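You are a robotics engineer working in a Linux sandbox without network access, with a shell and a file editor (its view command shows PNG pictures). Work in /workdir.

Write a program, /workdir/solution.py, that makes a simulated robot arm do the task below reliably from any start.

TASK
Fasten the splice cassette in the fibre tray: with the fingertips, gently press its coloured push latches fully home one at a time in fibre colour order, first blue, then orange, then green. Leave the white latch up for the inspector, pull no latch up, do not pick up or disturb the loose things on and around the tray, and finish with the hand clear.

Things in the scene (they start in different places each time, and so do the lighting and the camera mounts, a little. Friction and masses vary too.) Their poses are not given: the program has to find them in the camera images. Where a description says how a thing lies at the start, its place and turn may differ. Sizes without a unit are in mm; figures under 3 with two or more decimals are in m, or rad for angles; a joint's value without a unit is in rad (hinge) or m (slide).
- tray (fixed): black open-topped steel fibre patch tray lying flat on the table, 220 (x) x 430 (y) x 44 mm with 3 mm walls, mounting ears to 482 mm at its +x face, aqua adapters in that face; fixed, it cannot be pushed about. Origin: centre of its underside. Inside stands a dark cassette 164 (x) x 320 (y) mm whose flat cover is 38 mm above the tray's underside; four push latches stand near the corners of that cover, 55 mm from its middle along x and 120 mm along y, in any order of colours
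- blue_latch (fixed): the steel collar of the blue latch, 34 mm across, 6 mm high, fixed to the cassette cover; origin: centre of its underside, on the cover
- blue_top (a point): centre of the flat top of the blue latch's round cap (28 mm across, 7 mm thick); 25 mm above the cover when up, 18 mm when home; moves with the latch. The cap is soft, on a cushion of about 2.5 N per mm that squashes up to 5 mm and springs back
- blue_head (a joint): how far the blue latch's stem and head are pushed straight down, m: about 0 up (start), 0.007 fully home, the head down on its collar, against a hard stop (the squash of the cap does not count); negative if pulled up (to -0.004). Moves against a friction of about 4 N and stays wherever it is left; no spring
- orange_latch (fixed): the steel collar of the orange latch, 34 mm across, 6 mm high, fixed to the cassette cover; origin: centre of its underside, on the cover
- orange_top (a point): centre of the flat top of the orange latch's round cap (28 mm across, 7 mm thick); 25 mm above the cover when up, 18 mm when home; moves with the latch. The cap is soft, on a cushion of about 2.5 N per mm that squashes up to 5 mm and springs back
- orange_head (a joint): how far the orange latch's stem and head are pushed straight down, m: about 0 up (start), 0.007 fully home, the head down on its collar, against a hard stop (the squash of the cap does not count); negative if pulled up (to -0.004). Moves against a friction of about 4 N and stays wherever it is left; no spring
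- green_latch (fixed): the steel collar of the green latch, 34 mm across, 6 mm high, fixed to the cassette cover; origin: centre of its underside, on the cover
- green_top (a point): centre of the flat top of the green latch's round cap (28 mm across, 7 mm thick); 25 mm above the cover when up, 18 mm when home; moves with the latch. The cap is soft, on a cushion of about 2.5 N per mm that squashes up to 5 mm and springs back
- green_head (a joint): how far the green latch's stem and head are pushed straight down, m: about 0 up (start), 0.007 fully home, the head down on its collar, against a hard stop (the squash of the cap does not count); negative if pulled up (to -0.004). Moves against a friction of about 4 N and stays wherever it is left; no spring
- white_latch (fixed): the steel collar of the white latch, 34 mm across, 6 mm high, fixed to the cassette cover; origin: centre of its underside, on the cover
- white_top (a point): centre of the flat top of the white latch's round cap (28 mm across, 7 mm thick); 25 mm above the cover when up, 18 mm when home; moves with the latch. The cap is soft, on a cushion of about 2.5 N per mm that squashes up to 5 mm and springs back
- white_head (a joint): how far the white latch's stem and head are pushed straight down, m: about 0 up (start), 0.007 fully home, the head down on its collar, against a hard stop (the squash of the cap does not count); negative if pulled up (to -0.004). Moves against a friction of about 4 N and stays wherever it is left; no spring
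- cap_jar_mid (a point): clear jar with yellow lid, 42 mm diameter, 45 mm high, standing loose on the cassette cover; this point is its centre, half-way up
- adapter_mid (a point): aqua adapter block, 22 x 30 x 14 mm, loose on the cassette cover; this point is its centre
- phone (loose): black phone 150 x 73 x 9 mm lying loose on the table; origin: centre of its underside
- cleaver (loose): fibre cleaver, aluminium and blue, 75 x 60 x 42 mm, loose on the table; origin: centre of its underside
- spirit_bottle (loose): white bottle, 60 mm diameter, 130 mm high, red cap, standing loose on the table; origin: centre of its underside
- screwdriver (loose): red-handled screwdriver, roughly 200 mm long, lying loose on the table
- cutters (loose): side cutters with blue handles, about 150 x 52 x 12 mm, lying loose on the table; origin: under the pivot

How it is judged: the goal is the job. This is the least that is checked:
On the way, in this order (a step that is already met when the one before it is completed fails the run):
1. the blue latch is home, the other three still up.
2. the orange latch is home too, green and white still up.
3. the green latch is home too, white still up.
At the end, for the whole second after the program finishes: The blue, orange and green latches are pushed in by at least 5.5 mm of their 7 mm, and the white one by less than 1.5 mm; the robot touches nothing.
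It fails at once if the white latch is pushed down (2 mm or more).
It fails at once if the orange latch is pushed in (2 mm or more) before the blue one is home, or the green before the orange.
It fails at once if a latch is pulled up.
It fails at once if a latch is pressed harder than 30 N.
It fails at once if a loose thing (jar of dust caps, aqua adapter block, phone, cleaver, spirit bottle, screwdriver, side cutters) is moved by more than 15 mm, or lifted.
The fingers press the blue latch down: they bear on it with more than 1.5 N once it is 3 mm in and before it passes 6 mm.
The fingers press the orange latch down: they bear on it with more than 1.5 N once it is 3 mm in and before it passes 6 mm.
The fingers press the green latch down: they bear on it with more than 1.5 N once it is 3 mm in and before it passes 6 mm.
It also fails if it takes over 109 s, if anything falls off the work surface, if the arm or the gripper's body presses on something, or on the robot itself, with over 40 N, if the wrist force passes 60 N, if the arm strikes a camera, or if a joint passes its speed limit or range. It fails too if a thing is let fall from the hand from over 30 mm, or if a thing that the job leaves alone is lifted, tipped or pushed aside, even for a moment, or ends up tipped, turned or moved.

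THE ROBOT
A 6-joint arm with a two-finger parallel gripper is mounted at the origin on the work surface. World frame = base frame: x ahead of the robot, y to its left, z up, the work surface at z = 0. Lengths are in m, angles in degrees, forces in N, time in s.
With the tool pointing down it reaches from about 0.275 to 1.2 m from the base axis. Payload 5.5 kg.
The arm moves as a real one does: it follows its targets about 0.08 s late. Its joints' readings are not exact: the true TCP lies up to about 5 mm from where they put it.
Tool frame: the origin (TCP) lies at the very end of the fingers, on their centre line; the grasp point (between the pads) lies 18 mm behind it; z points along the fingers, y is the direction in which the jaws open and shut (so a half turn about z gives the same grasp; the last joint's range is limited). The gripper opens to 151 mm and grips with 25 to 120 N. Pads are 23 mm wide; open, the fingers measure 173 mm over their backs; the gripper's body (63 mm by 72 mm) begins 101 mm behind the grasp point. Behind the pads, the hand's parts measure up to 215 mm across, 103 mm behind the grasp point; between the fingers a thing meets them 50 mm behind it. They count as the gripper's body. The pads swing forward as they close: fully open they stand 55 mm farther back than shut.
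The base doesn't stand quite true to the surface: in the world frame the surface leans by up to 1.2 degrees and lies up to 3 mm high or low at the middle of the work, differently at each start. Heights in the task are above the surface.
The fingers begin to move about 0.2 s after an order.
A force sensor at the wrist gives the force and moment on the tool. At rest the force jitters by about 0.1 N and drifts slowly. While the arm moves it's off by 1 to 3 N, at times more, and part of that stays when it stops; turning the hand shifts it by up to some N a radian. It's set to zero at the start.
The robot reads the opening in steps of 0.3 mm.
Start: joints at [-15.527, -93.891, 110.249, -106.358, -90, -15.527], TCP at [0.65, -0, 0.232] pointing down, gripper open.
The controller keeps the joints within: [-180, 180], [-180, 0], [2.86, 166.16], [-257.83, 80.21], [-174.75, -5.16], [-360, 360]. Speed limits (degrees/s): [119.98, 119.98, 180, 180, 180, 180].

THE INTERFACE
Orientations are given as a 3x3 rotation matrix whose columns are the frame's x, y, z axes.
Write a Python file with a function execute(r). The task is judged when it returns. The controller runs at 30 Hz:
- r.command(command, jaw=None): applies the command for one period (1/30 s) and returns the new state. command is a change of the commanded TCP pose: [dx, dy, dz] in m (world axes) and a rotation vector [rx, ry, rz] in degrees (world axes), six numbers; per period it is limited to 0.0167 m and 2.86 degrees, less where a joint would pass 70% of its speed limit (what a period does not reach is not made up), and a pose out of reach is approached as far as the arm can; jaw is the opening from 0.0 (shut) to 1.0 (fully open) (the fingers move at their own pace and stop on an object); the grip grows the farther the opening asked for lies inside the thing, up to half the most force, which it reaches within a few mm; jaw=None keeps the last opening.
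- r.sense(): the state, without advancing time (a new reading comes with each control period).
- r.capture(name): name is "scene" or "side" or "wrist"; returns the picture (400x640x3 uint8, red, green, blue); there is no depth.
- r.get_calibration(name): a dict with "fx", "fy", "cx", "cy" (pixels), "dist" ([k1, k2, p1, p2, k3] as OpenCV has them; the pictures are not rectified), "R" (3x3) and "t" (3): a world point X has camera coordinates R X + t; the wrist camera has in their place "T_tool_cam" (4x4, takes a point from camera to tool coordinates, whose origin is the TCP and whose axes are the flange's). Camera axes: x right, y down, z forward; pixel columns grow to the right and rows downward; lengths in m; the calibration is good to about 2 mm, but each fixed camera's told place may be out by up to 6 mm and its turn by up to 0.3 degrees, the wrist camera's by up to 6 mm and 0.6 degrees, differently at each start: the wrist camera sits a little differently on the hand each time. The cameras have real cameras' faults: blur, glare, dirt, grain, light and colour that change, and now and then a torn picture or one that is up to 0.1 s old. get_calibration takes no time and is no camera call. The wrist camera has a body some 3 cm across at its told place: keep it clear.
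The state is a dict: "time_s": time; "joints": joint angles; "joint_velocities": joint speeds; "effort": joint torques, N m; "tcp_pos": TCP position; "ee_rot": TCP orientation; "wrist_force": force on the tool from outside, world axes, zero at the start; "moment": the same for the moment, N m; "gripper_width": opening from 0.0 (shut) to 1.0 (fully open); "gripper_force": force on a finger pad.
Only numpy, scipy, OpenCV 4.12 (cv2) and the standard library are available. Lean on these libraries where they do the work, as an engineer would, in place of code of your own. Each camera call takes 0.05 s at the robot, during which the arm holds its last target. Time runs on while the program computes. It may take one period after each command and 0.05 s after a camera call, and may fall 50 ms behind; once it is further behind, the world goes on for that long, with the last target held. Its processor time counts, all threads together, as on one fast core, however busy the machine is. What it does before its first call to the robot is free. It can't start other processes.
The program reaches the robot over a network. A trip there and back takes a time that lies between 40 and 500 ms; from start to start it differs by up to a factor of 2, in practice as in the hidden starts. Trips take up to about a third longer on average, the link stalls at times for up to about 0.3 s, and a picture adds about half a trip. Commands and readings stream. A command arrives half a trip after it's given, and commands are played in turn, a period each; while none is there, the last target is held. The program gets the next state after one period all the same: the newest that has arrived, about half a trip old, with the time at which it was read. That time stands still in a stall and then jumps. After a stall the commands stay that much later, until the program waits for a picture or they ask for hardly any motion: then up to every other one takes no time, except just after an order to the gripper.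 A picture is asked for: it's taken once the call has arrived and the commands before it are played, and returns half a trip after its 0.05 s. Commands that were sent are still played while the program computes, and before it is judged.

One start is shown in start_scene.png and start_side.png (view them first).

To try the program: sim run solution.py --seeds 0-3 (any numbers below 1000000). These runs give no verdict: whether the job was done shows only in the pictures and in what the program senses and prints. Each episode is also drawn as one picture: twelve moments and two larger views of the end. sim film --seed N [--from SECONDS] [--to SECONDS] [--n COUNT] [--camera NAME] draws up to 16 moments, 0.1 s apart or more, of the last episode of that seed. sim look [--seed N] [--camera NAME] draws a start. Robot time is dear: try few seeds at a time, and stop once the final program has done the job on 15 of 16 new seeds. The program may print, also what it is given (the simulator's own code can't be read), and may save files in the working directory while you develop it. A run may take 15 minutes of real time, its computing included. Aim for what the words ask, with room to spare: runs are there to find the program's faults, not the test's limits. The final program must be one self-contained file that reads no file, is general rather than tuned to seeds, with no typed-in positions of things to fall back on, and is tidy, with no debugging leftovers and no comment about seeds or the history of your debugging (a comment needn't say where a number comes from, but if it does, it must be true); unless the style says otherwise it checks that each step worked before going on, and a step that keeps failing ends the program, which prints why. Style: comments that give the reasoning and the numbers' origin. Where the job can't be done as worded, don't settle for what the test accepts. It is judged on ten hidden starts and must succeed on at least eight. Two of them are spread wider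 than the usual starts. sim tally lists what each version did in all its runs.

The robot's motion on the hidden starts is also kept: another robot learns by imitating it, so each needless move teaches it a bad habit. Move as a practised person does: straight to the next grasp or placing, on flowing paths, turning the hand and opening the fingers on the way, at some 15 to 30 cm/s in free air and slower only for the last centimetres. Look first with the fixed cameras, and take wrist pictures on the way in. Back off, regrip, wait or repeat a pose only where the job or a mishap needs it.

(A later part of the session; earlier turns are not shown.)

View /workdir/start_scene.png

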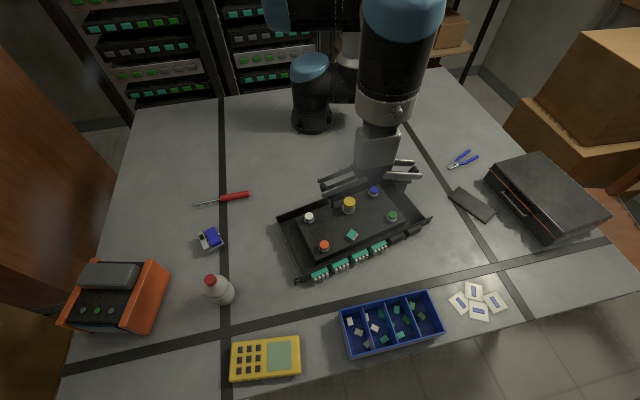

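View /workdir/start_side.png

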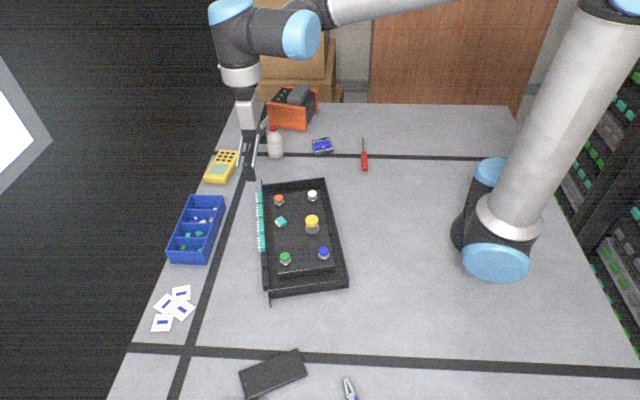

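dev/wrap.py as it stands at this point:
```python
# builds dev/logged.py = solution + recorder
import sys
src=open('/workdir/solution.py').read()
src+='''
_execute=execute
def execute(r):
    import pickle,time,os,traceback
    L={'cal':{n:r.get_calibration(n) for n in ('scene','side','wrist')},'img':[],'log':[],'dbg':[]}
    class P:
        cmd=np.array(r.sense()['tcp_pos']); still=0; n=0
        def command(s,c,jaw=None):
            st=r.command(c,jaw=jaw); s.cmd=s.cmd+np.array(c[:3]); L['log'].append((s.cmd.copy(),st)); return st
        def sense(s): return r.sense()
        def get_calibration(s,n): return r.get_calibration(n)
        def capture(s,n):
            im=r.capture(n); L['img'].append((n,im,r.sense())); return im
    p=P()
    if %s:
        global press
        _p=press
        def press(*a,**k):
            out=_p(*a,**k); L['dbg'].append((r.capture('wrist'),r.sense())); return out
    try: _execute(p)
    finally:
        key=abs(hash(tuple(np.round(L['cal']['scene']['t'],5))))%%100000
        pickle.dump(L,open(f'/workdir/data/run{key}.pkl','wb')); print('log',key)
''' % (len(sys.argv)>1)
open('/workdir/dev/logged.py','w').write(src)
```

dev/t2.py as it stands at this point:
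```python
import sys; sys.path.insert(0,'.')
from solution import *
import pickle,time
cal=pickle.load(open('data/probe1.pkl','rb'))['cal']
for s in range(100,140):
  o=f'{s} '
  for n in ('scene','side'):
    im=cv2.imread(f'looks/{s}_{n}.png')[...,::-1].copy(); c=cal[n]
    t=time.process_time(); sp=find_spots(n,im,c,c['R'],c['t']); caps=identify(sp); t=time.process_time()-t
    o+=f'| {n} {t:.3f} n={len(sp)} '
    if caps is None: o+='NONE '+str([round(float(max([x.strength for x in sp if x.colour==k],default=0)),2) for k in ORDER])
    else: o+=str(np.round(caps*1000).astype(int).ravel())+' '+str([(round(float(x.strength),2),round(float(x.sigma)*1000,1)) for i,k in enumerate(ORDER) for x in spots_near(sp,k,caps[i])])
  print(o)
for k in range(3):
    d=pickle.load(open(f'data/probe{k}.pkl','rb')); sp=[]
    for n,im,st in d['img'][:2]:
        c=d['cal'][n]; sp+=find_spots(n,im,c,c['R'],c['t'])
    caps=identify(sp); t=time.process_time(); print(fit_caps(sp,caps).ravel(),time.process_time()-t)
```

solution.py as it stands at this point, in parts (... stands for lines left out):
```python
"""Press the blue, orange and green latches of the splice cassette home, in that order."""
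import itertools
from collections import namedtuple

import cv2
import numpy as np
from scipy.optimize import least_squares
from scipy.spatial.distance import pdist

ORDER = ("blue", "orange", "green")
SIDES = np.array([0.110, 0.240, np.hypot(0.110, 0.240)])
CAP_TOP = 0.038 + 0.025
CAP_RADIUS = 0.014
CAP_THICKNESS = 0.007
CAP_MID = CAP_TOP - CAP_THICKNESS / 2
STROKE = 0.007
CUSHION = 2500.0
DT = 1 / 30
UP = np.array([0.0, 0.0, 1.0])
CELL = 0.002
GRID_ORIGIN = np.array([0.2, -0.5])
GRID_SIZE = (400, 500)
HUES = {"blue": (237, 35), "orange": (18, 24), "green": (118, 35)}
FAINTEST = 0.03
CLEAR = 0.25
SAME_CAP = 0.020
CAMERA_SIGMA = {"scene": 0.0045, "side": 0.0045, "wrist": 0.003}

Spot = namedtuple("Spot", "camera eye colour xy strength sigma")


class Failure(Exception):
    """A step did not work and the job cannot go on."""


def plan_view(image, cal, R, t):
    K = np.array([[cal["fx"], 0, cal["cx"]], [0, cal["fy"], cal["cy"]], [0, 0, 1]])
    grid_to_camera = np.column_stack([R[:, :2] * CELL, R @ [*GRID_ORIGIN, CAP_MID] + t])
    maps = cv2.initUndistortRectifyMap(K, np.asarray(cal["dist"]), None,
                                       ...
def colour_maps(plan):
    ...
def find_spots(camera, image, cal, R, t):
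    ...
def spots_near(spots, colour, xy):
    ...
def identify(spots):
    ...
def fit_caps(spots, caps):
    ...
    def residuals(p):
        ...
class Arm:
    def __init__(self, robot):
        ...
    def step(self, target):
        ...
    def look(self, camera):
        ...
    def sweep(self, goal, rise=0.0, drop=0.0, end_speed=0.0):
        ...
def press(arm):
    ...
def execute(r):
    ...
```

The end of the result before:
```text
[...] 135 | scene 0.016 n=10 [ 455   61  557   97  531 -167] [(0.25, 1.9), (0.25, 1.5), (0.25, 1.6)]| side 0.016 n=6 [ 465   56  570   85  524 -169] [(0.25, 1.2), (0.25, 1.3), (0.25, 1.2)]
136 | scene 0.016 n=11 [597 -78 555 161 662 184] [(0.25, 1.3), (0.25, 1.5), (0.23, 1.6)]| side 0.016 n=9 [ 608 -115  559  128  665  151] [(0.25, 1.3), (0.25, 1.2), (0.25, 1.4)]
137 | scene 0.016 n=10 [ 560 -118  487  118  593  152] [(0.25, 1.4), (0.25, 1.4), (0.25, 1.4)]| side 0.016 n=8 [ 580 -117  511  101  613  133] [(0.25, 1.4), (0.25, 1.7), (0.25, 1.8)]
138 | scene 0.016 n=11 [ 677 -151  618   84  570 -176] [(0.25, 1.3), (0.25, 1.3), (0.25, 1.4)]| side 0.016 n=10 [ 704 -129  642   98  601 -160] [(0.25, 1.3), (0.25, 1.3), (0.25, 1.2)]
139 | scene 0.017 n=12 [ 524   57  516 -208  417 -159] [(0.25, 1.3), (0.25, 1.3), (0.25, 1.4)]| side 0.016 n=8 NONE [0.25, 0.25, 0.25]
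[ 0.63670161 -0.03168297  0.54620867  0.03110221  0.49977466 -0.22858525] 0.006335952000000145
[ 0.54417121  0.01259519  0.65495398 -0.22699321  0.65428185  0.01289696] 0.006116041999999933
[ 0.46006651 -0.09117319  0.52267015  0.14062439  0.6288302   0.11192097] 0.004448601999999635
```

```bash
cd /workdir; python dev/wrap.py dbg; sim run dev/logged.py --seeds 0-2
cat > dev/plot.py <<'E'
import sys,pickle,numpy as np,cv2
rows=[]
for k in sys.argv[1:]:
    L=pickle.load(open(f'/workdir/data/run{k}.pkl','rb'))
    t=np.array([s['time_s'] for _,s in L['log']]); p=np.array([s['tcp_pos'] for _,s in L['log']]); f=np.array([s['wrist_force'] for _,s in L['log']]); c=np.array([c for c,_ in L['log']])
    im=np.full((380,1900,3),255,np.uint8)
    X=lambda t:(t-t[0])/(t[-1]-t[0])*1250+20
    Y=lambda f:300-f*18
    for v in range(-4,17,2): cv2.line(im,(0,int(Y(v))),(1900,int(Y(v))),(225,)*3 if v else (120,)*3); cv2.putText(im,str(v),(0,int(Y(v))),0,.35,(0,0,0))
    for v in range(int(t[0])+1,int(t[-1])+1): x=int((v-t[0])/(t[-1]-t[0])*1250+20); cv2.line(im,(x,0),(x,380),(225,)*3); cv2.putText(im,str(v),(x,375),0,.35,(0,0,0))
    pl=lambda x,y,col: cv2.polylines(im,[np.c_[x,y].astype(np.int32)],False,col,1,cv2.LINE_AA)
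    for i,col in enumerate([(180,180,255),(150,220,150),(255,0,0)]): pl(X(t),Y(f[:,i]),col)
    pl(X(t),Y((p[:,2]-.05)*200),(0,0,0))
    v=np.linalg.norm(np.diff(c,axis=0,prepend=c[:1]),axis=1)*30; pl(X(t),Y(v*40),(0,160,255))
    m=p[:,2]<0.09
    seg=np.split(np.where(m)[0],np.where(np.diff(np.where(m)[0])>1)[0]+1)
    for z in range(45,91,5): x=int(1300+(90-z)*13); cv2.line(im,(x,0),(x,380),(225,)*3); cv2.putText(im,str(z),(x,375),0,.35,(0,0,0))
    for s,col in zip(seg,[(255,0,0),(0,120,255),(0,160,0)]*3):
        pl(1300+(90-p[s,2]*1000)*13,Y(f[s,2]),col)
    rows.append(im)
cv2.imwrite('/tmp/p.png',np.vstack(rows))
E
ls data
```

```text
seed 0: stopped at 109.01 s: out of time (109.01 s)
  peaks (forces smoothed over 0.04 s; joint_speed as a share of its limit): {'wrist_N': 10.82, 'joint_speed': 0.16}
  printed:
    [[ 0.54417121  0.01259519]
     [ 0.65495398 -0.22699321]
     [ 0.65428185  0.01289696]]
    [[ 0.54197434  0.01175356]
     [ 0.65295166 -0.22768696]
     [ 0.652194    0.01221214]]
    log 34757
seed 1: stopped at 109.01 s: out of time (109.01 s)
  peaks (forces smoothed over 0.04 s; joint_speed as a share of its limit): {'wrist_N': 11.11, 'joint_speed': 0.26}
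  printed:
    [[ 0.46006651 -0.09117319]
     [ 0.52267015  0.14062439]
     [ 0.6288302   0.11192097]]
    [[ 0.45606031 -0.08828029]
     [ 0.51854439  0.14351557]
     [ 0.62475129  0.11486046]]
    contact 0.06023053197460814 force 9.253871523803918
    contact 0.059097632954951074 force 9.43185704259975
    log 20684
seed 2: stopped at 109.01 s: out of time (109.01 s)
  peaks (forces smoothed over 0.04 s; joint_speed as a share of its limit): {'wrist_N': 10.24, 'joint_speed': 0.12}
  printed:
    [[ 0.63670161 -0.03168297]
     [ 0.54620867  0.03110221]
     [ 0.49977466 -0.22858525]]
    [[ 0.63075177 -0.03565211]
     [ 0.54032885  0.02723567]
     [ 0.49387231 -0.23251538]]
    log 67825
seed 0 drawn, picture: /workdir/pics/film_6_0.png
seed 1 drawn, picture: /workdir/pics/film_6_1.png
seed 2 drawn, picture: /workdir/pics/film_6_2.png
3 run
probe0.pkl
probe1.pkl
probe2.pkl
run20684.pkl
run34757.pkl
run67825.pkl
```

```bash
cd /workdir; python - <<'E'
import pickle,numpy as np
for k,T in ((20684,20),(34757,8.5),(67825,8.5)):
    L=pickle.load(open(f'data/run{k}.pkl','rb'))
    print(k,[ (round(s['time_s'],1), round(c[2]*1e3,2), round(s['tcp_pos'][2]*1e3,2), round(s['wrist_force'][2],1)) for c,s in L['log'][-1500::500]])
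    L['log']=[x for x in L['log'] if x[1]['time_s']<T]
    pickle.dump(L,open(f'data/run{k}.pkl','wb'))
L=pickle.load(open('data/run34757.pkl','rb'))
for c,s in L['log'][45::2]: print(round(s['time_s'],2), round(c[2]*1e3,2), np.round(s['tcp_pos']*1e3,2), np.round(s['wrist_force'],1),np.round(s['moment'],3),round(s['gripper_width'],3),round(s['gripper_force'],1))
E
python dev/plot.py 34757 20684 67825
```

View /tmp/p.png

View /workdir/pics/film_6_1.png

```text
20684 [(58.8, np.float64(47.17), np.float64(47.4), np.float64(8.9)), (75.5, np.float64(47.17), np.float64(47.4), np.float64(8.8)), (92.2, np.float64(47.17), np.float64(47.4), np.float64(8.7))]
34757 [(58.8, np.float64(52.89), np.float64(53.16), np.float64(9.5)), (75.5, np.float64(52.89), np.float64(53.15), np.float64(9.8)), (92.1, np.float64(52.89), np.float64(53.16), np.float64(9.7))]
67825 [(58.8, np.float64(49.91), np.float64(50.24), np.float64(9.0)), (75.5, np.float64(49.91), np.float64(50.24), np.float64(9.2)), (92.1, np.float64(49.91), np.float64(50.24), np.float64(9.2))]
3.25 95.51 [544.2   12.58 152.83] [ 0.1 -0.   0.6] [ 0.007  0.007 -0.003] 0.0 0.0
3.32 89.1 [544.27  12.48 151.18] [ 0.2 -0.4  1.1] [ 0.005 -0.014  0.002] 0.0 0.0
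3.39 84.93 [544.1   12.31 145.9 ] [-0.2 -0.   1.5] [ 0.006 -0.006 -0.001] -0.0 0.0
3.45 83.0 [543.73  12.18 138.91] [-0.4  0.2  1.9] [0.02  0.012 0.003] 0.0 0.0
3.52 83.0 [543.17  11.99 126.98] [ 0.   0.2 -0.9] [0.013 0.075 0.004] 0.0 0.0
3.59 83.0 [542.64  11.9  115.65] [-0.3  0.4 -0.3] [0.007 0.008 0.001] 0.0 0.0
3.66 83.0 [542.16  11.86 104.88] [-0.5 -0.1 -1.3] [-0.002  0.015 -0.005] -0.0 0.0
3.73 83.0 [541.86  11.84  96.05] [-0.7 -0.  -1.1] [-0.003  0.015 -0.003] 0.0 0.0
3.78 83.0 [541.81  11.82  90.26] [-0.  -0.3 -0.7] [ 0.004  0.    -0.003] 0.0 0.0
3.85 82.2 [541.71  11.83  85.71] [ 0.1 -0.  -0.8] [ 0.004  0.    -0.004] 0.0 0.0
3.92 81.4 [541.66  11.84  83.23] [-0.3  0.2 -0.9] [ 0.005  0.019 -0.001] 0.0 0.0
3.98 80.6 [541.76  11.81  82.88] [-0.2  0.1 -0.1] [0.001 0.006 0.001] -0.0 0.0
4.06 79.8 [541.91  11.77  82.92] [-0.1  0.2  0.1] [0.012 0.004 0.004] -0.0 0.0
4.12 79.0 [541.95  11.76  82.96] [-0.1  0.1  0. ] [0.005 0.005 0.002] 0.0 0.0
4.18 78.2 [541.97  11.75  82.99] [-0.2  0.2 -0.2] [ 0.015  0.009 -0.005] -0.0 0.0
4.25 77.4 [542.    11.75  82.9 ] [-0.1  0.2  0.4] [ 0.013 -0.001  0.007] 0.0 0.0
4.33 76.6 [542.02  11.74  82.25] [-0.3  0.2 -0.2] [0.    0.004 0.004] 0.0 0.0
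4.39 75.8 [541.99  11.75  81.5 ] [-0.3  0.2 -0.2] [0.001 0.012 0.003] 0.0 0.0
4.46 75.0 [541.99  11.75  80.73] [-0.   0.2 -0.2] [0.008 0.003 0.003] 0.0 0.0
4.52 74.2 [541.98  11.75  80.04] [-0.2  0.1 -0.2] [0.007 0.013 0.003] 0.0 0.0
4.59 73.4 [541.98  11.75  79.13] [ 0.1  0.2 -0.2] [ 0.006 -0.001 -0.003] -0.0 0.0
4.65 72.6 [541.98  11.75  78.43] [-0.   0.2 -0.1] [0.002 0.013 0.   ] -0.0 0.0
4.72 71.8 [541.98  11.75  77.53] [-0.   0.2 -0. ] [0.006 0.01  0.002] 0.0 0.0
4.79 71.0 [541.97  11.75  76.73] [-0.2 -0.  -0.1] [0.002 0.003 0.004] -0.0 0.0
4.86 70.2 [541.98  11.75  75.93] [-0.1 -0.  -0.2] [0.003 0.009 0.006] 0.0 0.0
4.92 69.4 [541.98  11.75  75.13] [-0.1  0.1 -0.1] [ 0.004  0.003 -0.001] -0.0 0.0
4.99 68.6 [541.98  11.75  74.33] [ 0.1 -0.  -0. ] [0.007 0.008 0.005] 0.0 0.0
5.05 67.8 [541.98  11.75  73.63] [-0.2  0.  -0. ] [ 0.005  0.006 -0.006] -0.0 0.0
5.11 67.0 [541.98  11.75  72.93] [-0.4 -0.  -0. ] [ 0.001  0.005 -0.002] 0.0 0.0
5.19 66.2 [541.98  11.75  71.93] [-0.3 -0.3 -0. ] [-0.001  0.018  0.004] 0.0 0.0
5.25 65.4 [541.98  11.75  71.23] [-0.3 -0.4  0.1] [ 0.005  0.009 -0.005] -0.0 0.0
5.33 64.6 [541.97  11.75  70.33] [-0.   0.1 -0.2] [-0.     0.004  0.003] 0.0 0.0
5.39 63.8 [541.97  11.75  69.53] [-0.2  0.2 -0.1] [0.014 0.001 0.002] -0.0 0.0
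5.45 63.0 [541.98  11.75  68.83] [-0.2  0.   0.1] [0.008 0.008 0.003] -0.0 0.0
5.52 62.2 [541.98  11.75  68.03] [-0.3 -0.2  0.2] [0.006 0.008 0.004] 0.0 0.0
5.59 61.4 [541.98  11.75  67.13] [-0.4  0.2  0. ] [ 0.003  0.    -0.005] -0.0 0.0
5.66 60.6 [541.98  11.75  66.33] [ 0.1  0.1 -0.1] [ 0.002  0.001 -0.   ] 0.0 0.0
5.72 59.8 [541.98  11.75  65.63] [ 0.  -0.  -0.1] [0.    0.002 0.006] 0.0 0.0
5.79 59.0 [541.97  11.75  64.73] [ 0.1 -0.2  0.2] [ 0.011  0.009 -0.008] -0.0 0.0
5.86 58.2 [541.98  11.75  63.93] [ 0.   0.2 -0. ] [ 0.013 -0.003  0.001] -0.0 0.0
5.92 57.4 [541.98  11.75  63.14] [0.  0.2 0.9] [ 0.046  0.077 -0.004] 0.0 0.3
5.99 56.6 [542.    11.75  62.38] [-0.9  0.8  2.4] [0.198 0.445 0.004] 0.0 1.3
6.06 55.8 [542.02  11.76  61.62] [-1.8  0.9  3.9] [0.293 0.766 0.01 ] 0.0 1.9
6.12 55.0 [542.02  11.76  60.85] [-2.   1.   3.8] [0.313 0.799 0.012] 0.0 1.9
6.17 54.2 [542.02  11.77  60.25] [-2.   0.9  4. ] [0.337 0.805 0.007] 0.0 2.0
6.26 53.4 [542.02  11.77  59.25] [-2.1  0.9  3.8] [0.351 0.808 0.007] 0.0 2.0
6.32 52.89 [542.01  11.78  58.54] [-2.1  0.9  3.9] [0.375 0.816 0.014] 0.0 2.0
6.39 52.89 [542.01  11.78  57.64] [-1.9  0.9  3.9] [0.392 0.813 0.01 ] 0.0 2.0
6.45 52.89 [542.01  11.79  56.94] [-2.   1.2  3.9] [0.412 0.822 0.008] 0.0 2.0
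6.53 52.89 [542.    11.79  56.04] [-2.2  1.   3.8] [0.436 0.824 0.013] 0.0 2.0
6.58 52.89 [542.    11.8   55.33] [-2.2  1.2  4.3] [0.475 0.857 0.01 ] 0.0 2.1
6.65 52.89 [542.02  11.8   54.56] [-3.   1.5  6. ] [0.603 1.226 0.014] 0.0 3.0
6.72 52.89 [542.04  11.8   53.72] [-3.8  1.9  8.2] [0.739 1.617 0.016] 0.0 4.1
6.78 52.89 [542.03  11.81  53.28] [-4.5  2.1  9. ] [0.786 1.762 0.019] 0.0 4.6
6.86 52.89 [542.05  11.8   53.15] [-5.1  2.2  9.4] [0.81  1.935 0.018] 0.0 4.7
6.92 52.89 [542.05  11.8   53.14] [-5.1  2.1  9.4] [0.82  1.97  0.021] 0.0 4.7
6.99 52.89 [542.05  11.8   53.15] [-4.8  2.3  9.5] [0.816 1.991 0.023] 0.0 4.7
7.06 52.89 [542.05  11.8   53.15] [-4.9  2.2  9.4] [0.812 1.985 0.019] 0.0 4.7
7.12 52.89 [542.06  11.8   53.16] [-5.1  2.   9.4] [0.817 1.987 0.023] 0.0 4.7
7.18 52.89 [542.05  11.8   53.15] [-5.2  2.3  9.5] [0.817 1.989 0.019] 0.0 4.7
7.26 52.89 [542.06  11.8   53.16] [-5.1  2.1  9.4] [0.811 1.975 0.016] 0.0 4.7
7.33 52.89 [542.05  11.8   53.16] [-4.9  2.3  9.5] [0.815 1.984 0.025] 0.0 4.7
7.38 52.89 [542.05  11.8   53.15] [-4.9  2.   9.4] [0.822 1.985 0.026] 0.0 4.7
7.46 52.89 [542.05  11.8   53.16] [-5.1  2.2  9.5] [0.818 1.987 0.02 ] 0.0 4.7
7.52 52.89 [542.05  11.8   53.16] [-5.   2.1  9.4] [0.822 1.984 0.023] 0.0 4.7
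7.59 52.89 [542.05  11.8   53.15] [-5.   2.2  9.4] [0.819 1.981 0.021] 0.0 4.7
7.65 52.89 [542.06  11.8   53.16] [-5.   2.1  9.5] [0.813 1.981 0.031] 0.0 4.7
7.72 52.89 [542.05  11.8   53.15] [-5.1  2.1  9.5] [0.814 1.983 0.018] 0.0 4.7
7.78 52.89 [542.05  11.8   53.16] [-5.   2.2  9.2] [0.82  1.984 0.023] 0.0 4.7
7.84 52.89 [542.05  11.8   53.16] [-5.   2.1  9.4] [0.815 1.985 0.029] 0.0 4.7
7.92 52.89 [542.05  11.8   53.15] [-5.1  2.4  9.4] [0.82  1.985 0.017] 0.0 4.7
7.98 52.89 [542.05  11.8   53.16] [-4.9  2.2  9.3] [0.818 1.988 0.023] 0.0 4.7
8.06 52.89 [542.05  11.8   53.16] [-5.   2.2  9.3] [0.818 1.984 0.022] 0.0 4.7
8.12 52.89 [542.05  11.8   53.16] [-5.1  2.2  9.4] [0.818 1.983 0.025] 0.0 4.7
8.19 52.89 [542.05  11.8   53.15] [-4.9  2.2  9.6] [0.822 1.979 0.021] 0.0 4.7
8.26 52.89 [542.05  11.8   53.15] [-4.8  2.2  9.5] [0.824 1.991 0.026] 0.0 4.7
8.32 52.89 [542.06  11.8   53.16] [-5.   2.   9.4] [0.812 1.983 0.022] 0.0 4.7
8.39 52.89 [542.06  11.8   53.16] [-5.1  2.   9.4] [0.815 1.984 0.024] 0.0 4.7
8.45 52.89 [542.05  11.8   53.16] [-4.9  2.3  9.6] [0.819 1.993 0.026] 0.0 4.7
```

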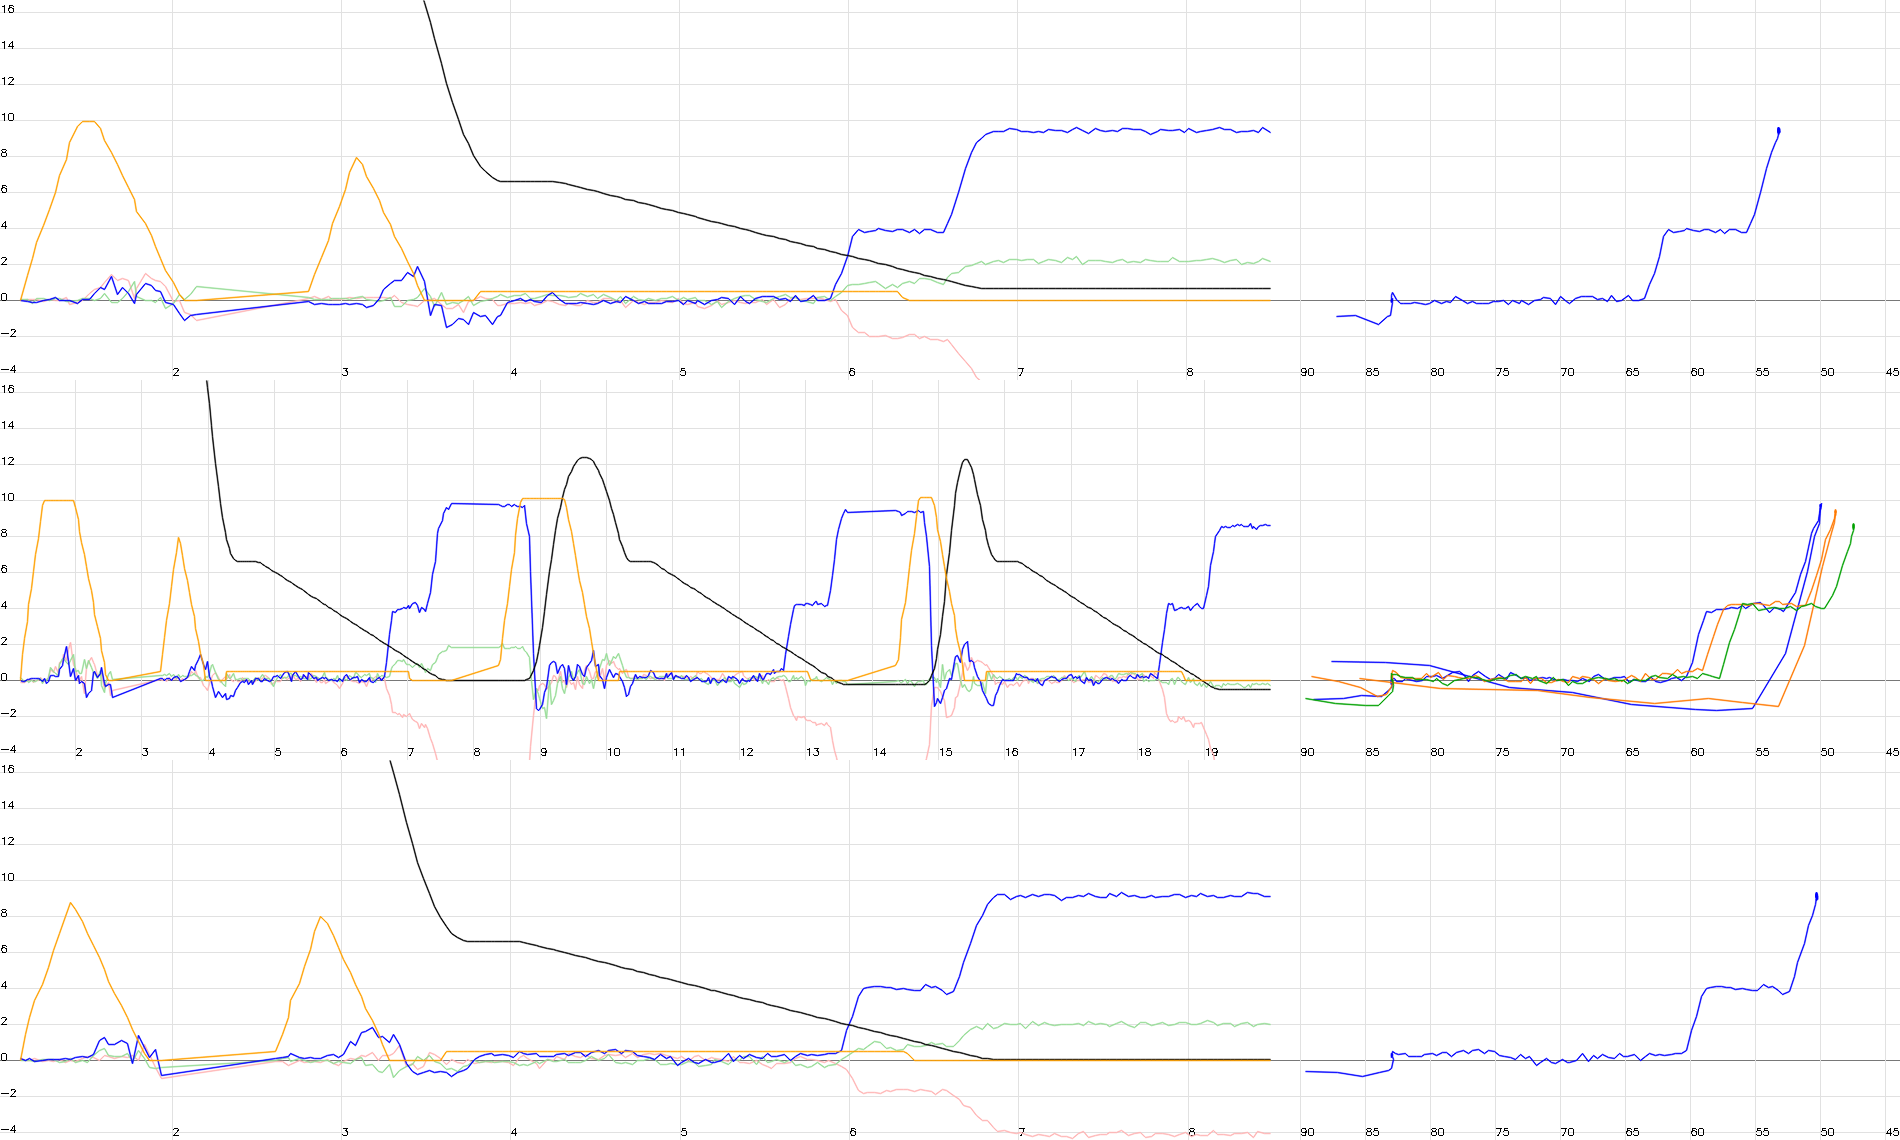

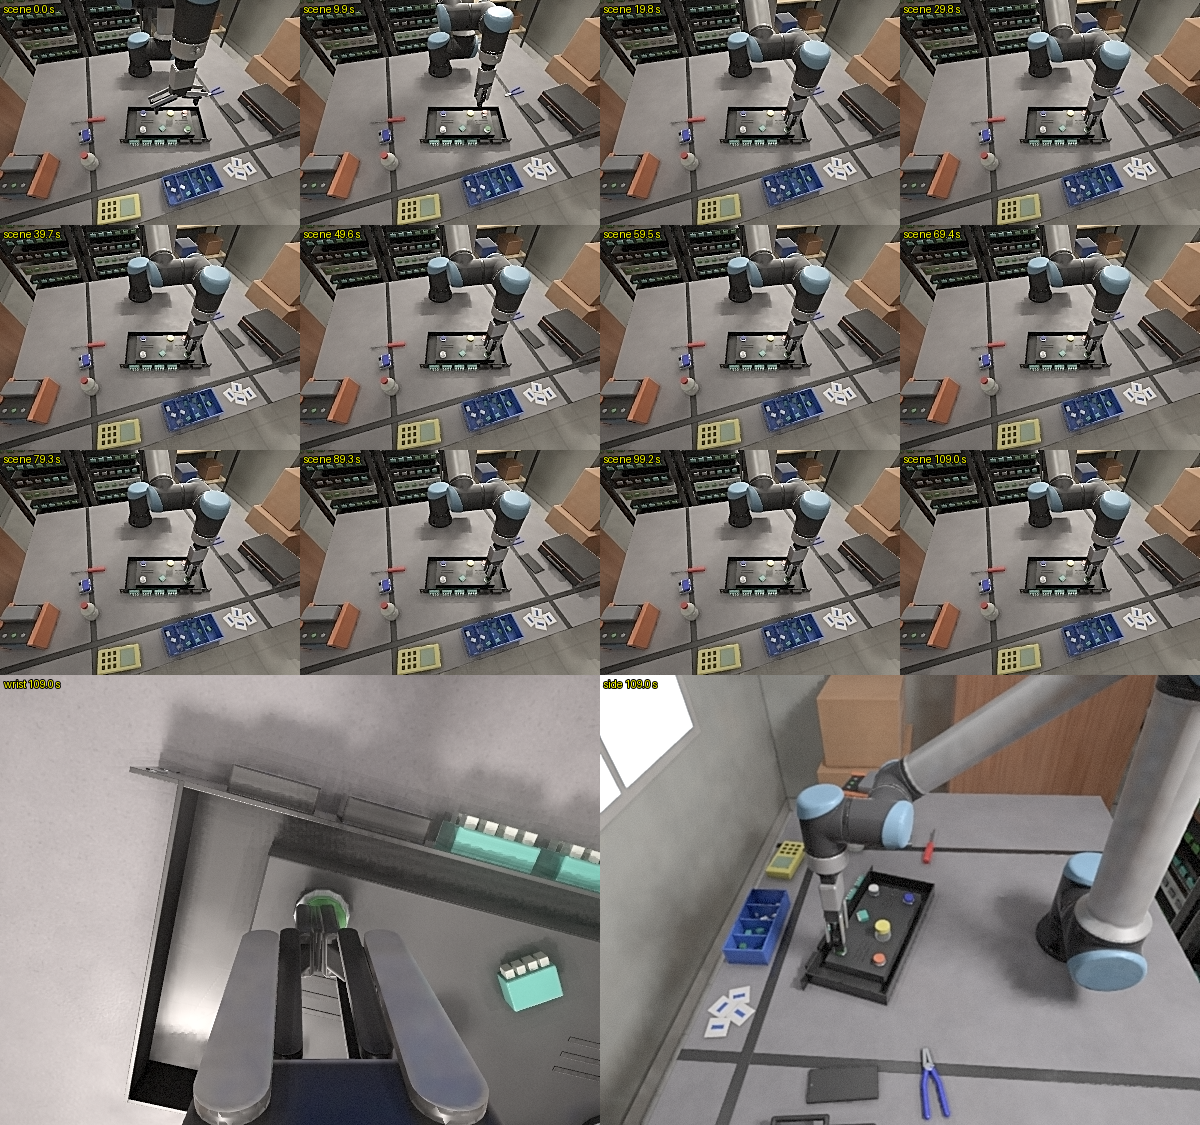

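```bash
cd /workdir; cat > dev/t3.py <<'E'
import sys; sys.path.insert(0,'.')
from solution import *
import pickle
cal=pickle.load(open('data/probe1.pkl','rb'))['cal']
T=[];F=[]
for s in range(100,140):
  for n in ('scene','side'):
    im=cv2.imread(f'looks/{s}_{n}.png')[...,::-1].copy(); c=cal[n]
    sp=find_spots(n,im,c,c['R'],c['t']); caps=identify(sp)
    if caps is None: continue
    g=plan_view(im,c,c['R'],c['t']).max(axis=2); tab=np.percentile(g[g>0],70)
    ring=np.zeros((31,31),np.uint8); cv2.circle(ring,(15,15),15,1)
    for x in sp:
        r=np.median(cv2.getRectSubPix(g,(31,31),tuple((x.xy-GRID_ORIGIN)/CELL))[ring>0])/tab
        (T if np.linalg.norm(x.xy-caps[ORDER.index(x.colour)])<.02 else F).append((ORDER.index(x.colour),*x.xy,x.strength,x.sigma*1e3,r))
T=np.array(T);F=np.array(F);np.set_printoptions(precision=2,suppress=True,linewidth=150)
print('true ratio',np.percentile(T[:,5],[5,50,80,90,95,100]))
G=F[F[:,3]>0.1];print(len(T),len(G),'false ratio',np.percentile(G[:,5],[0,5,25,50,95]))
H=G[G[:,1]<.78];print(len(H),np.percentile(H[:,5],[0,5,25,50,95]),np.percentile(H[:,4],[0,5,25,50,95]));print(H[H[:,5]<.75])
print(H[::6])
E
python dev/t3.py
```

```text
true ratio [0.29 0.47 0.58 0.66 0.74 0.98]
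195 260 false ratio [0.49 0.64 0.87 1.04 1.39]
57 [0.53 0.61 0.83 0.91 1.14] [1.21 1.23 1.43 2.05 6.72]
[[ 1.    0.7  -0.44  0.23  1.29  0.53]
 [ 0.    0.45  0.49  0.12  3.78  0.7 ]
 [ 1.    0.64 -0.47  0.19  1.63  0.65]
 [ 1.    0.54 -0.02  0.11  2.18  0.64]
 [ 1.    0.6  -0.43  0.25  2.23  0.73]
 [ 1.    0.71 -0.49  0.17  1.43  0.55]
 [ 1.    0.74 -0.48  0.16  2.71  0.62]
 [ 1.    0.52 -0.18  0.12  2.91  0.56]
 [ 1.    0.58 -0.43  0.25  1.59  0.65]]
[[ 1.    0.66 -0.46  0.25  1.21  0.77]
 [ 1.    0.57 -0.46  0.2   2.09  1.16]
 [ 1.    0.57 -0.46  0.25  3.04  0.97]
 [ 1.    0.6  -0.44  0.25  2.23  0.85]
 [ 1.    0.69 -0.51  0.21  2.3   1.01]
 [ 1.    0.61 -0.46  0.25  2.68  0.85]
 [ 1.    0.68 -0.38  0.25  1.73  0.91]
 [ 1.    0.54 -0.38  0.13  1.34  1.1 ]
 [ 1.    0.69 -0.51  0.15  3.04  0.83]
 [ 1.    0.57 -0.42  0.25  1.22  1.02]]
```

```bash
cd /workdir; cat > solution.py <<'E'
"""Press the blue, orange and green latches of the splice cassette home, in that order.

The two fixed cameras find the three coloured caps, and a wrist picture on the way in sharpens
their places. The shut fingertips then hop from cap to cap, pressing each by feel. The hand keeps
its starting attitude: the caps are round, and turning would only shift the force sensor's zero.
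"""
import itertools
from collections import namedtuple

import cv2
import numpy as np
from scipy.optimize import least_squares
from scipy.spatial.distance import pdist

# ---- From the task description (m, N, s) ----
ORDER = ("blue", "orange", "green")
# The latches stand on a 110 x 240 mm rectangle, so any three make this right triangle.
TRIANGLE = np.array([0.110, 0.240, np.hypot(0.110, 0.240)])
CAP_TOP = 0.038 + 0.025         # height of the cover + height of a cap that is up
CAP_RADIUS = 0.014
CAP_THICKNESS = 0.007
CAP_MID = CAP_TOP - CAP_THICKNESS / 2   # a cap's outline is centred here, whatever the view
STROKE = 0.007
CUSHION = 2500.0                # N/m, for 5 mm: past 12.5 N the cap is rigid
LEAN = np.tan(np.radians(1.2))  # steepest slope of the surface
PERIOD = 1 / 30

# ---- Seeing ----
CELL = 0.002                    # plan view's cell; a fixed camera's pixel covers 2.5 mm or more
GRID_CORNER = np.array([0.2, -0.5])
GRID_SIZE = (400, 500)          # 0.8 x 1.0 m of table in front of the robot
# Middle and half-width of each cap's hue in degrees. The bands leave out the jar's yellow lid
# (about 50) and the aqua adapters (about 170).
HUES = {"blue": (237, 35), "orange": (18, 24), "green": (118, 35)}
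# Colour contrast, 0 to 1. In trial pictures a well-lit cap gave 0.25 or more, one in haze 0.1.
FAINT, SURE, CLEAR = 0.03, 0.1, 0.25
SAME_CAP = 0.020                # two cameras' told poses can put one cap about this far apart
# Likely error of a camera's place (one sigma), with its error of turn folded in. That of a fixed
# camera is larger: it is farther off, and the arm's own 5 mm lie between it and the fingers.
CAMERA_SIGMA = {"scene": 0.005, "side": 0.005, "wrist": 0.003}

# ---- Moving ----
UP = np.array([0.0, 0.0, 1.0])
CRUISE = 0.25                   # m/s in free air
SPEED_UP, SLOW_DOWN = 0.7, 0.5  # m/s2; braking at this rate puts only about 1 N on the sensor
VIEW_HEIGHT = 0.090             # from this far above a cap the wrist camera sees it past the fingers
# Height of a hop's control points above the caps. The tips then pass some 15 mm or more over
# the jar, whose lid is 20 mm higher than the caps, if it stands 70 mm or more from a latch.
HOP_HEIGHT = 0.075
BUMP_FORCE = 20.0               # twice what a press needs, well below the 30 N a latch may take

# ---- Pressing ----
TOUCH_FORCE = 2.0               # half the latch's 4 N of friction
HOME_FORCE = 7.0                # more than a sliding latch can resist, so it is on its stop
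PRESS_FORCE = 8.5               # aimed for: past HOME_FORCE, with 1.6 mm of cushion to spare
PRESS_DEPTH = STROKE + PRESS_FORCE / CUSHION    # from first touch: 10.4 mm
# A reading takes up to about 0.6 s to act on the arm over the link. At this speed the arm covers
# less than PRESS_DEPTH in that time, so it need not stop and wait for readings.
CREEP = 0.016
LEAST_TRAVEL = 0.0055           # of the 7 mm; the arm's give makes the felt travel a little short
# How high the first cap may stand above its nominal height: 3 mm for the surface, 3 mm for its
# lean at the latch and 5 mm for the arm.
FIRST_MARGIN = 0.011
SEARCH_DEPTH = 0.017            # no touch this far down is a miss; the collar comes at 19 mm
PRESS_TIME = 6.0                # s; the longest creep, 11 + 17 + 10 mm, takes 2.4 s
TRIES = 3

# A coloured spot in a picture: where its ray from `eye` meets the caps' plane, how much it looks
# like a cap, and how far `xy` is likely to be out.
Spot = namedtuple("Spot", "camera eye colour xy strength sigma")


class Failure(Exception):
    """A step did not work and the job cannot go on."""


def plan_view(image, cal, R, t):
    """Redraw a picture as a map of the caps' plane, where a cap is a disc of known size."""
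    K = np.array([[cal["fx"], 0, cal["cx"]], [0, cal["fy"], cal["cy"]], [0, 0, 1]])
    grid_to_camera = np.column_stack([R[:, :2] * CELL, R @ [*GRID_CORNER, CAP_MID] + t])
    maps = cv2.initUndistortRectifyMap(K, np.asarray(cal["dist"]), None,
                                       np.linalg.inv(grid_to_camera), GRID_SIZE, cv2.CV_32FC1)
    return cv2.remap(image, *maps, cv2.INTER_LINEAR)


def colour_maps(plan):
    """Return how much of each cap colour every cell holds, and its brightness (the table is 1)."""
    # Most of the view is grey table, so the median colour is that of the light. The gains are
    # all 1 or more, which keeps burnt-out highlights white.
    pixels = plan[::4, ::4].reshape(-1, 3)
    pixels = pixels[pixels.max(axis=1) > 0] + 1.0
    tint = np.median(pixels / pixels.mean(axis=1, keepdims=True), axis=0)
    balanced = cv2.transform(plan, np.diag(tint.max() / tint))
    smooth = cv2.GaussianBlur(balanced.astype(np.float32) / 255, (0, 0), 1.0)
    hue, saturation, value = cv2.split(cv2.cvtColor(smooth, cv2.COLOR_RGB2HSV))
    amounts = {}
    for colour, (middle, half_width) in HUES.items():
        off = np.abs(hue - middle)
        off = np.minimum(off, 360 - off) / half_width
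        amounts[colour] = saturation * value * np.clip(2.5 - 2 * off, 0, 1)
    table = float(np.percentile(pixels.max(axis=1), 70)) / 255
    return amounts, value / table


def find_spots(camera, image, cal, R, t):
    """Return up to five cap-like spots of each colour in one picture."""
    eye = -R.T @ t
    amounts, brightness = colour_maps(plan_view(image, cal, R, t))
    # A cap has none of its colour 30 mm away in any direction; bins and tool handles have.
    reach = round(0.030 / CELL)
    ring = cv2.circle(np.zeros((2 * reach + 1,) * 2, np.uint8), (reach, reach), reach, 1)
    spots = []
    for colour, amount in amounts.items():
        inside = cv2.GaussianBlur(amount, (0, 0), CAP_RADIUS / 3 / CELL)
        contrast = inside - cv2.dilate(inside, ring)
        peaks = (contrast > FAINT) & (inside == cv2.dilate(inside, np.ones_like(ring)))
        for row, col in sorted(np.argwhere(peaks), key=lambda p: -contrast[tuple(p)])[:5]:
            patch, light = (cv2.getRectSubPix(m, ring.shape, (float(col), float(row)))
                            for m in (amount, brightness))
            half_height = (inside[row, col] + np.median(patch[ring > 0])) / 2
            blob = cv2.moments((patch > half_height).astype(np.uint8), True)
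            centroid = np.array([blob["m10"], blob["m01"]]) / blob["m00"]
            xy = GRID_CORNER + (centroid + [col - reach, row - reach]) * CELL

            # In trial pictures the dark cover round a cap was mostly under 0.6 of the table's
            # brightness, and the surround of a red bottle cap or handle about 0.9. Glare can
            # brighten the cover too, so a bright surround only lowers the score.
            on_cover = np.interp(np.median(light[ring > 0]), [0.6, 0.9], [1.0, 0.4])

            # A blob of the wrong area is partly hidden or washed out, and its centre is off.
            slant = np.linalg.norm(xy - eye[:2]) / (eye[2] - CAP_MID)
            full_area = np.pi * CAP_RADIUS ** 2 + 2 * CAP_RADIUS * CAP_THICKNESS * slant
            misfit = abs(blob["m00"] * CELL ** 2 / full_area - 1)
            spots.append(Spot(camera, eye, colour, xy, on_cover * min(contrast[row, col], CLEAR),
                              np.hypot(0.6 * CELL, CAP_RADIUS * misfit)))
    return spots


def spots_near(spots, colour, xy):
    return [s for s in spots if s.colour == colour and np.linalg.norm(s.xy - xy) < SAME_CAP]


def identify_caps(spots):
    """Return rough places of the caps in ORDER, or None if the pictures leave any doubt.

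    The spots of all pictures are pooled, since glare or the hand may hide a cap from one camera.
    """
    candidates = [[(s.xy, sum(n.strength for n in spots_near(spots, colour, s.xy)))
                   for s in spots if s.colour == colour] for colour in ORDER]
    triangles = []
    for triple in itertools.product(*candidates):
        caps, support = map(np.array, zip(*triple))
        # Half of the 24 mm by which the long side and the diagonal differ.
        if np.abs(np.sort(pdist(caps)) - TRIANGLE).max() < 0.012:
            triangles.append((support, caps))
    if not triangles:
        return None
    support, caps = max(triangles, key=lambda triangle: triangle[0].sum())
    rival = max((s.sum() for s, c in triangles if np.abs(c - caps).max() > 2 * SAME_CAP), default=0)
    return caps if min(support.min(), support.sum() - rival) > SURE else None


def fit_caps(spots, caps):
    """Refine the caps' places, solving also for their height and for each camera's offset."""
    cameras = list(CAMERA_SIGMA)
    camera_sigma = np.array([[CAMERA_SIGMA[camera]] for camera in cameras])
    seen = [(i, cameras.index(s.camera), s.eye, s.xy, [s.sigma])
            for i, colour in enumerate(ORDER) for s in spots_near(spots, colour, caps[i])]
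    cap_of, camera_of, eye, xy, sigma = map(np.array, zip(*seen))
    slant = (xy - eye[:, :2]) / (eye[:, 2:] - CAP_MID)

    def residuals(p):
        places, rise, offsets = p[:6].reshape(3, 2), p[6], p[7:].reshape(-1, 3)
        offset = offsets[camera_of]
        predicted = places[cap_of] - offset[:, :2] + slant * (rise - offset[:, 2:])
        return np.concatenate([((predicted - xy) / sigma).ravel(),
                               (np.sort(pdist(places)) - TRIANGLE) / 0.0005,    # all but rigid
                               (offsets / camera_sigma).ravel(),
                               [rise / (FIRST_MARGIN / 3)]])

    start = np.concatenate([caps.ravel(), np.zeros(1 + 3 * len(cameras))])
    # The soft loss keeps a spot from a torn picture from dragging the rest along.
    fit = least_squares(residuals, start, loss="soft_l1", f_scale=2.0, x_scale=0.001)
    return fit.x[:6].reshape(3, 2)


class Arm:
    """The robot, with a record of the commanded place, which the readings trail."""

    def __init__(self, robot):
        self.robot = robot
        self.state = robot.sense()
        self.target = np.array(self.state["tcp_pos"])

    def step(self, target, guarded=True):
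        """Command one period. The fingers are told to shut from the first move on."""
        self.state = self.robot.command([*(target - self.target), 0, 0, 0], jaw=0.0)
        self.target = target
        force = np.linalg.norm(self.state["wrist_force"])
        if guarded and force > BUMP_FORCE:
            raise Failure(f"the hand met {force:.0f} N")

    def sweep(self, goal, rise=0.0, drop=0.0, end_speed=0.0, guarded=True):
        """Follow a Bezier curve to `goal`; `rise` and `drop` make its two ends vertical."""
        u = np.linspace(0, 1, 200)[:, None]
        path = ((1 - u) ** 3 * self.target + 3 * (1 - u) ** 2 * u * (self.target + rise * UP)
                + 3 * (1 - u) * u ** 2 * (goal + drop * UP) + u ** 3 * goal)
        pieces = np.linalg.norm(np.diff(path, axis=0), axis=1)
        along = np.concatenate([[0], np.cumsum(pieces)])
        speed = np.sqrt(np.minimum(2 * SPEED_UP * along,
                                   end_speed ** 2 + 2 * SLOW_DOWN * (along[-1] - along)))
        speed = np.clip(speed, 1e-3, CRUISE)
        times = np.concatenate([[0], np.cumsum(2 * pieces / (speed[1:] + speed[:-1]))])
        for now in np.linspace(0, times[-1], int(np.ceil(times[-1] / PERIOD)) + 1)[1:]:
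            self.step(np.array([np.interp(now, times, axis) for axis in path.T]), guarded)

    def look(self, camera):
        """Take a picture and return its spots. For the wrist camera the arm must be still."""
        image = self.robot.capture(camera)
        self.state = self.robot.sense()
        cal = self.robot.get_calibration(camera)
        if camera == "wrist":
            mount, tool = np.asarray(cal["T_tool_cam"]), np.asarray(self.state["ee_rot"])
            R = (tool @ mount[:3, :3]).T
            t = -R @ (self.state["tcp_pos"] + tool @ mount[:3, 3])
        else:
            R, t = np.asarray(cal["R"]), np.asarray(cal["t"])
        return find_spots(camera, image, cal, R, t)


def survey(arm):
    """Find the caps without moving. The two fixed cameras are usually enough."""
    spots = arm.look("scene")
    for camera in ("side", "wrist", "scene", "side", "wrist"):
        spots += arm.look(camera)
        caps = identify_caps(spots)
        if caps is not None:
            return spots, fit_caps(spots, caps)
    raise Failure("the three coloured latches cannot be told for sure in the pictures")


def look_closely(arm, spots, caps, index):
    """Go above one cap, add the wrist camera's spots to `spots`, and return the refitted caps."""
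    above = np.array([*caps[index], CAP_TOP + VIEW_HEIGHT])
    arm.sweep(above)
    for _ in range(3):      # 0.1 s: the arm lags, and the picture may be a little old
        arm.step(above)
    for _ in range(2):      # a torn picture deserves a second try
        close = arm.look("wrist")
        if any(spots_near(close, colour, xy) for colour, xy in zip(ORDER, caps)):
            spots += close
            return fit_caps(spots, caps)
    # The survey's aim is good to about 10 mm, which still puts the fingertips on a 28 mm cap.
    print("The wrist camera shows no cap; aiming by the earlier pictures.")
    return caps


def press(arm, colour, expected_top):
    """Creep down from the present target until the latch is felt to be home.

    Returns the height at which the cap was touched, or None if nothing was there.

    The force rises to 4 N as the cushion gives, stays level while the latch slides, and rises
    again at the stop. Readings come too late to stop on force, so the depth is limited instead:
    the target never goes more than PRESS_DEPTH below the lowest height known to be free. However
    long the link stalls, the fingers then cannot squash the cushion flat.
    """
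    start = top = arm.target[2]
    free_forces = []
    for _ in range(round(PRESS_TIME / PERIOD)):
        state = arm.state
        z, force = state["tcp_pos"][2], state["wrist_force"][2]
        if state["gripper_width"] > 0.05 and z < start:
            raise Failure("the fingers did not shut")

        # The sensor's zero shifts with every move, so it is taken afresh while creeping. The pads
        # feel about half of the load each and do not drift: they keep a touch out of that zero.
        load = force - np.median(free_forces) if len(free_forces) >= 3 else 0.0
        pad_load = 2 * state["gripper_force"]
        touching = max(load, pad_load) > TOUCH_FORCE
        if z < start and not touching:
            free_forces.append(force)
            top = z + max(load, 0.0) / CUSHION

        if touching:
            travel = top - z - load / CUSHION
            if load > HOME_FORCE and travel > LEAST_TRAVEL:
                print(f"{colour}: home after {1000 * travel:.1f} mm, at {load:.1f} N")
                return top
            floor = top - PRESS_DEPTH
        else:
            lowest = expected_top - SEARCH_DEPTH
            if z < lowest + 0.0005:
                return None
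            floor = max(top - PRESS_DEPTH, lowest)
        arm.step(arm.target - UP * np.clip(arm.target[2] - floor, 0, CREEP * PERIOD))
    # Pressing again cannot help a latch that jams or finds no stop, and could overload it.
    raise Failure(f"the {colour} latch did not go home")


def fasten(arm):
    spots, caps = survey(arm)
    caps = look_closely(arm, spots, caps, 0)
    top, margin = CAP_TOP, FIRST_MARGIN
    for index, colour in enumerate(ORDER):
        if index:
            # The last cap's felt height holds for this one, but for the lean and 3 mm to spare.
            margin = 0.003 + LEAN * np.linalg.norm(caps[index] - caps[index - 1])
        for attempt in range(TRIES):
            if attempt:
                print(f"{colour}: felt nothing; looking again")
                arm.sweep(arm.target + VIEW_HEIGHT / 2 * UP)
                caps = look_closely(arm, spots, caps, index)
            # From a cap this is a hop; from the viewing height it is a plain descent.
            rise = max(top + HOP_HEIGHT - arm.target[2], 0.0)
            drop = HOP_HEIGHT - margin if rise else VIEW_HEIGHT / 2
            arm.sweep(np.array([*caps[index], top + margin]), rise, drop, end_speed=CREEP)
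            felt = press(arm, colour, top)
            if felt is not None:
                top = felt
                break
        else:
            raise Failure(f"the fingers did not find the {colour} latch in {TRIES} tries")


def execute(r):
    arm = Arm(r)
    try:
        fasten(arm)
    except Failure as reason:
        print(f"Stopped: {reason}.")
    # Done or not, leave straight upward, so that nothing is dragged and the hand ends clear.
    lift = CAP_TOP + VIEW_HEIGHT - arm.target[2]
    if lift > 0:
        arm.sweep(arm.target + lift * UP, guarded=False)
E
python dev/t2.py | tail -8; rm data/run*; python dev/wrap.py dbg; sim run dev/logged.py --seeds 2-5
```

```text
seed 2: ran (15.84 s)
  peaks (forces smoothed over 0.04 s; joint_speed as a share of its limit): {'wrist_N': 10.79, 'joint_speed': 0.22}
  printed:
    blue: home after 6.7 mm, at 8.1 N
    orange: home after 6.8 mm, at 7.7 N
    green: home after 6.4 mm, at 7.8 N
    log 67825
seed 3: ran (15.6 s)
  peaks (forces smoothed over 0.04 s; joint_speed as a share of its limit): {'wrist_N': 8.94, 'joint_speed': 0.18}
  printed:
    blue: home after 6.9 mm, at 7.2 N
    orange: home after 7.0 mm, at 7.4 N
    green: home after 6.7 mm, at 7.1 N
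    log 36471
seed 4: ran (15.6 s)
  peaks (forces smoothed over 0.04 s; joint_speed as a share of its limit): {'wrist_N': 11.16, 'joint_speed': 0.26}
  printed:
    blue: home after 6.5 mm, at 7.2 N
    orange: home after 7.1 mm, at 7.5 N
    green: home after 6.2 mm, at 7.8 N
    log 40162
seed 5: ran (16.51 s)
  peaks (forces smoothed over 0.04 s; joint_speed as a share of its limit): {'wrist_N': 10.11, 'joint_speed': 0.21}
  printed:
    blue: home after 7.2 mm, at 7.2 N
    orange: home after 6.5 mm, at 7.6 N
    green: home after 7.1 mm, at 7.3 N
    log 59133
seed 2 drawn, picture: /workdir/pics/film_10_2.png
seed 3 drawn, picture: /workdir/pics/film_10_3.png
seed 4 drawn, picture: /workdir/pics/film_10_4.png
seed 5 drawn, picture: /workdir/pics/film_10_5.png
4 run
Traceback (most recent call last):
  File "/workdir/dev/t2.py", line 9, in <module>
    t=time.process_time(); sp=find_spots(n,im,c,c['R'],c['t']); caps=identify(sp); t=time.process_time()-t
                                                                     ^^^^^^^^
NameError: name 'identify' is not defined
```

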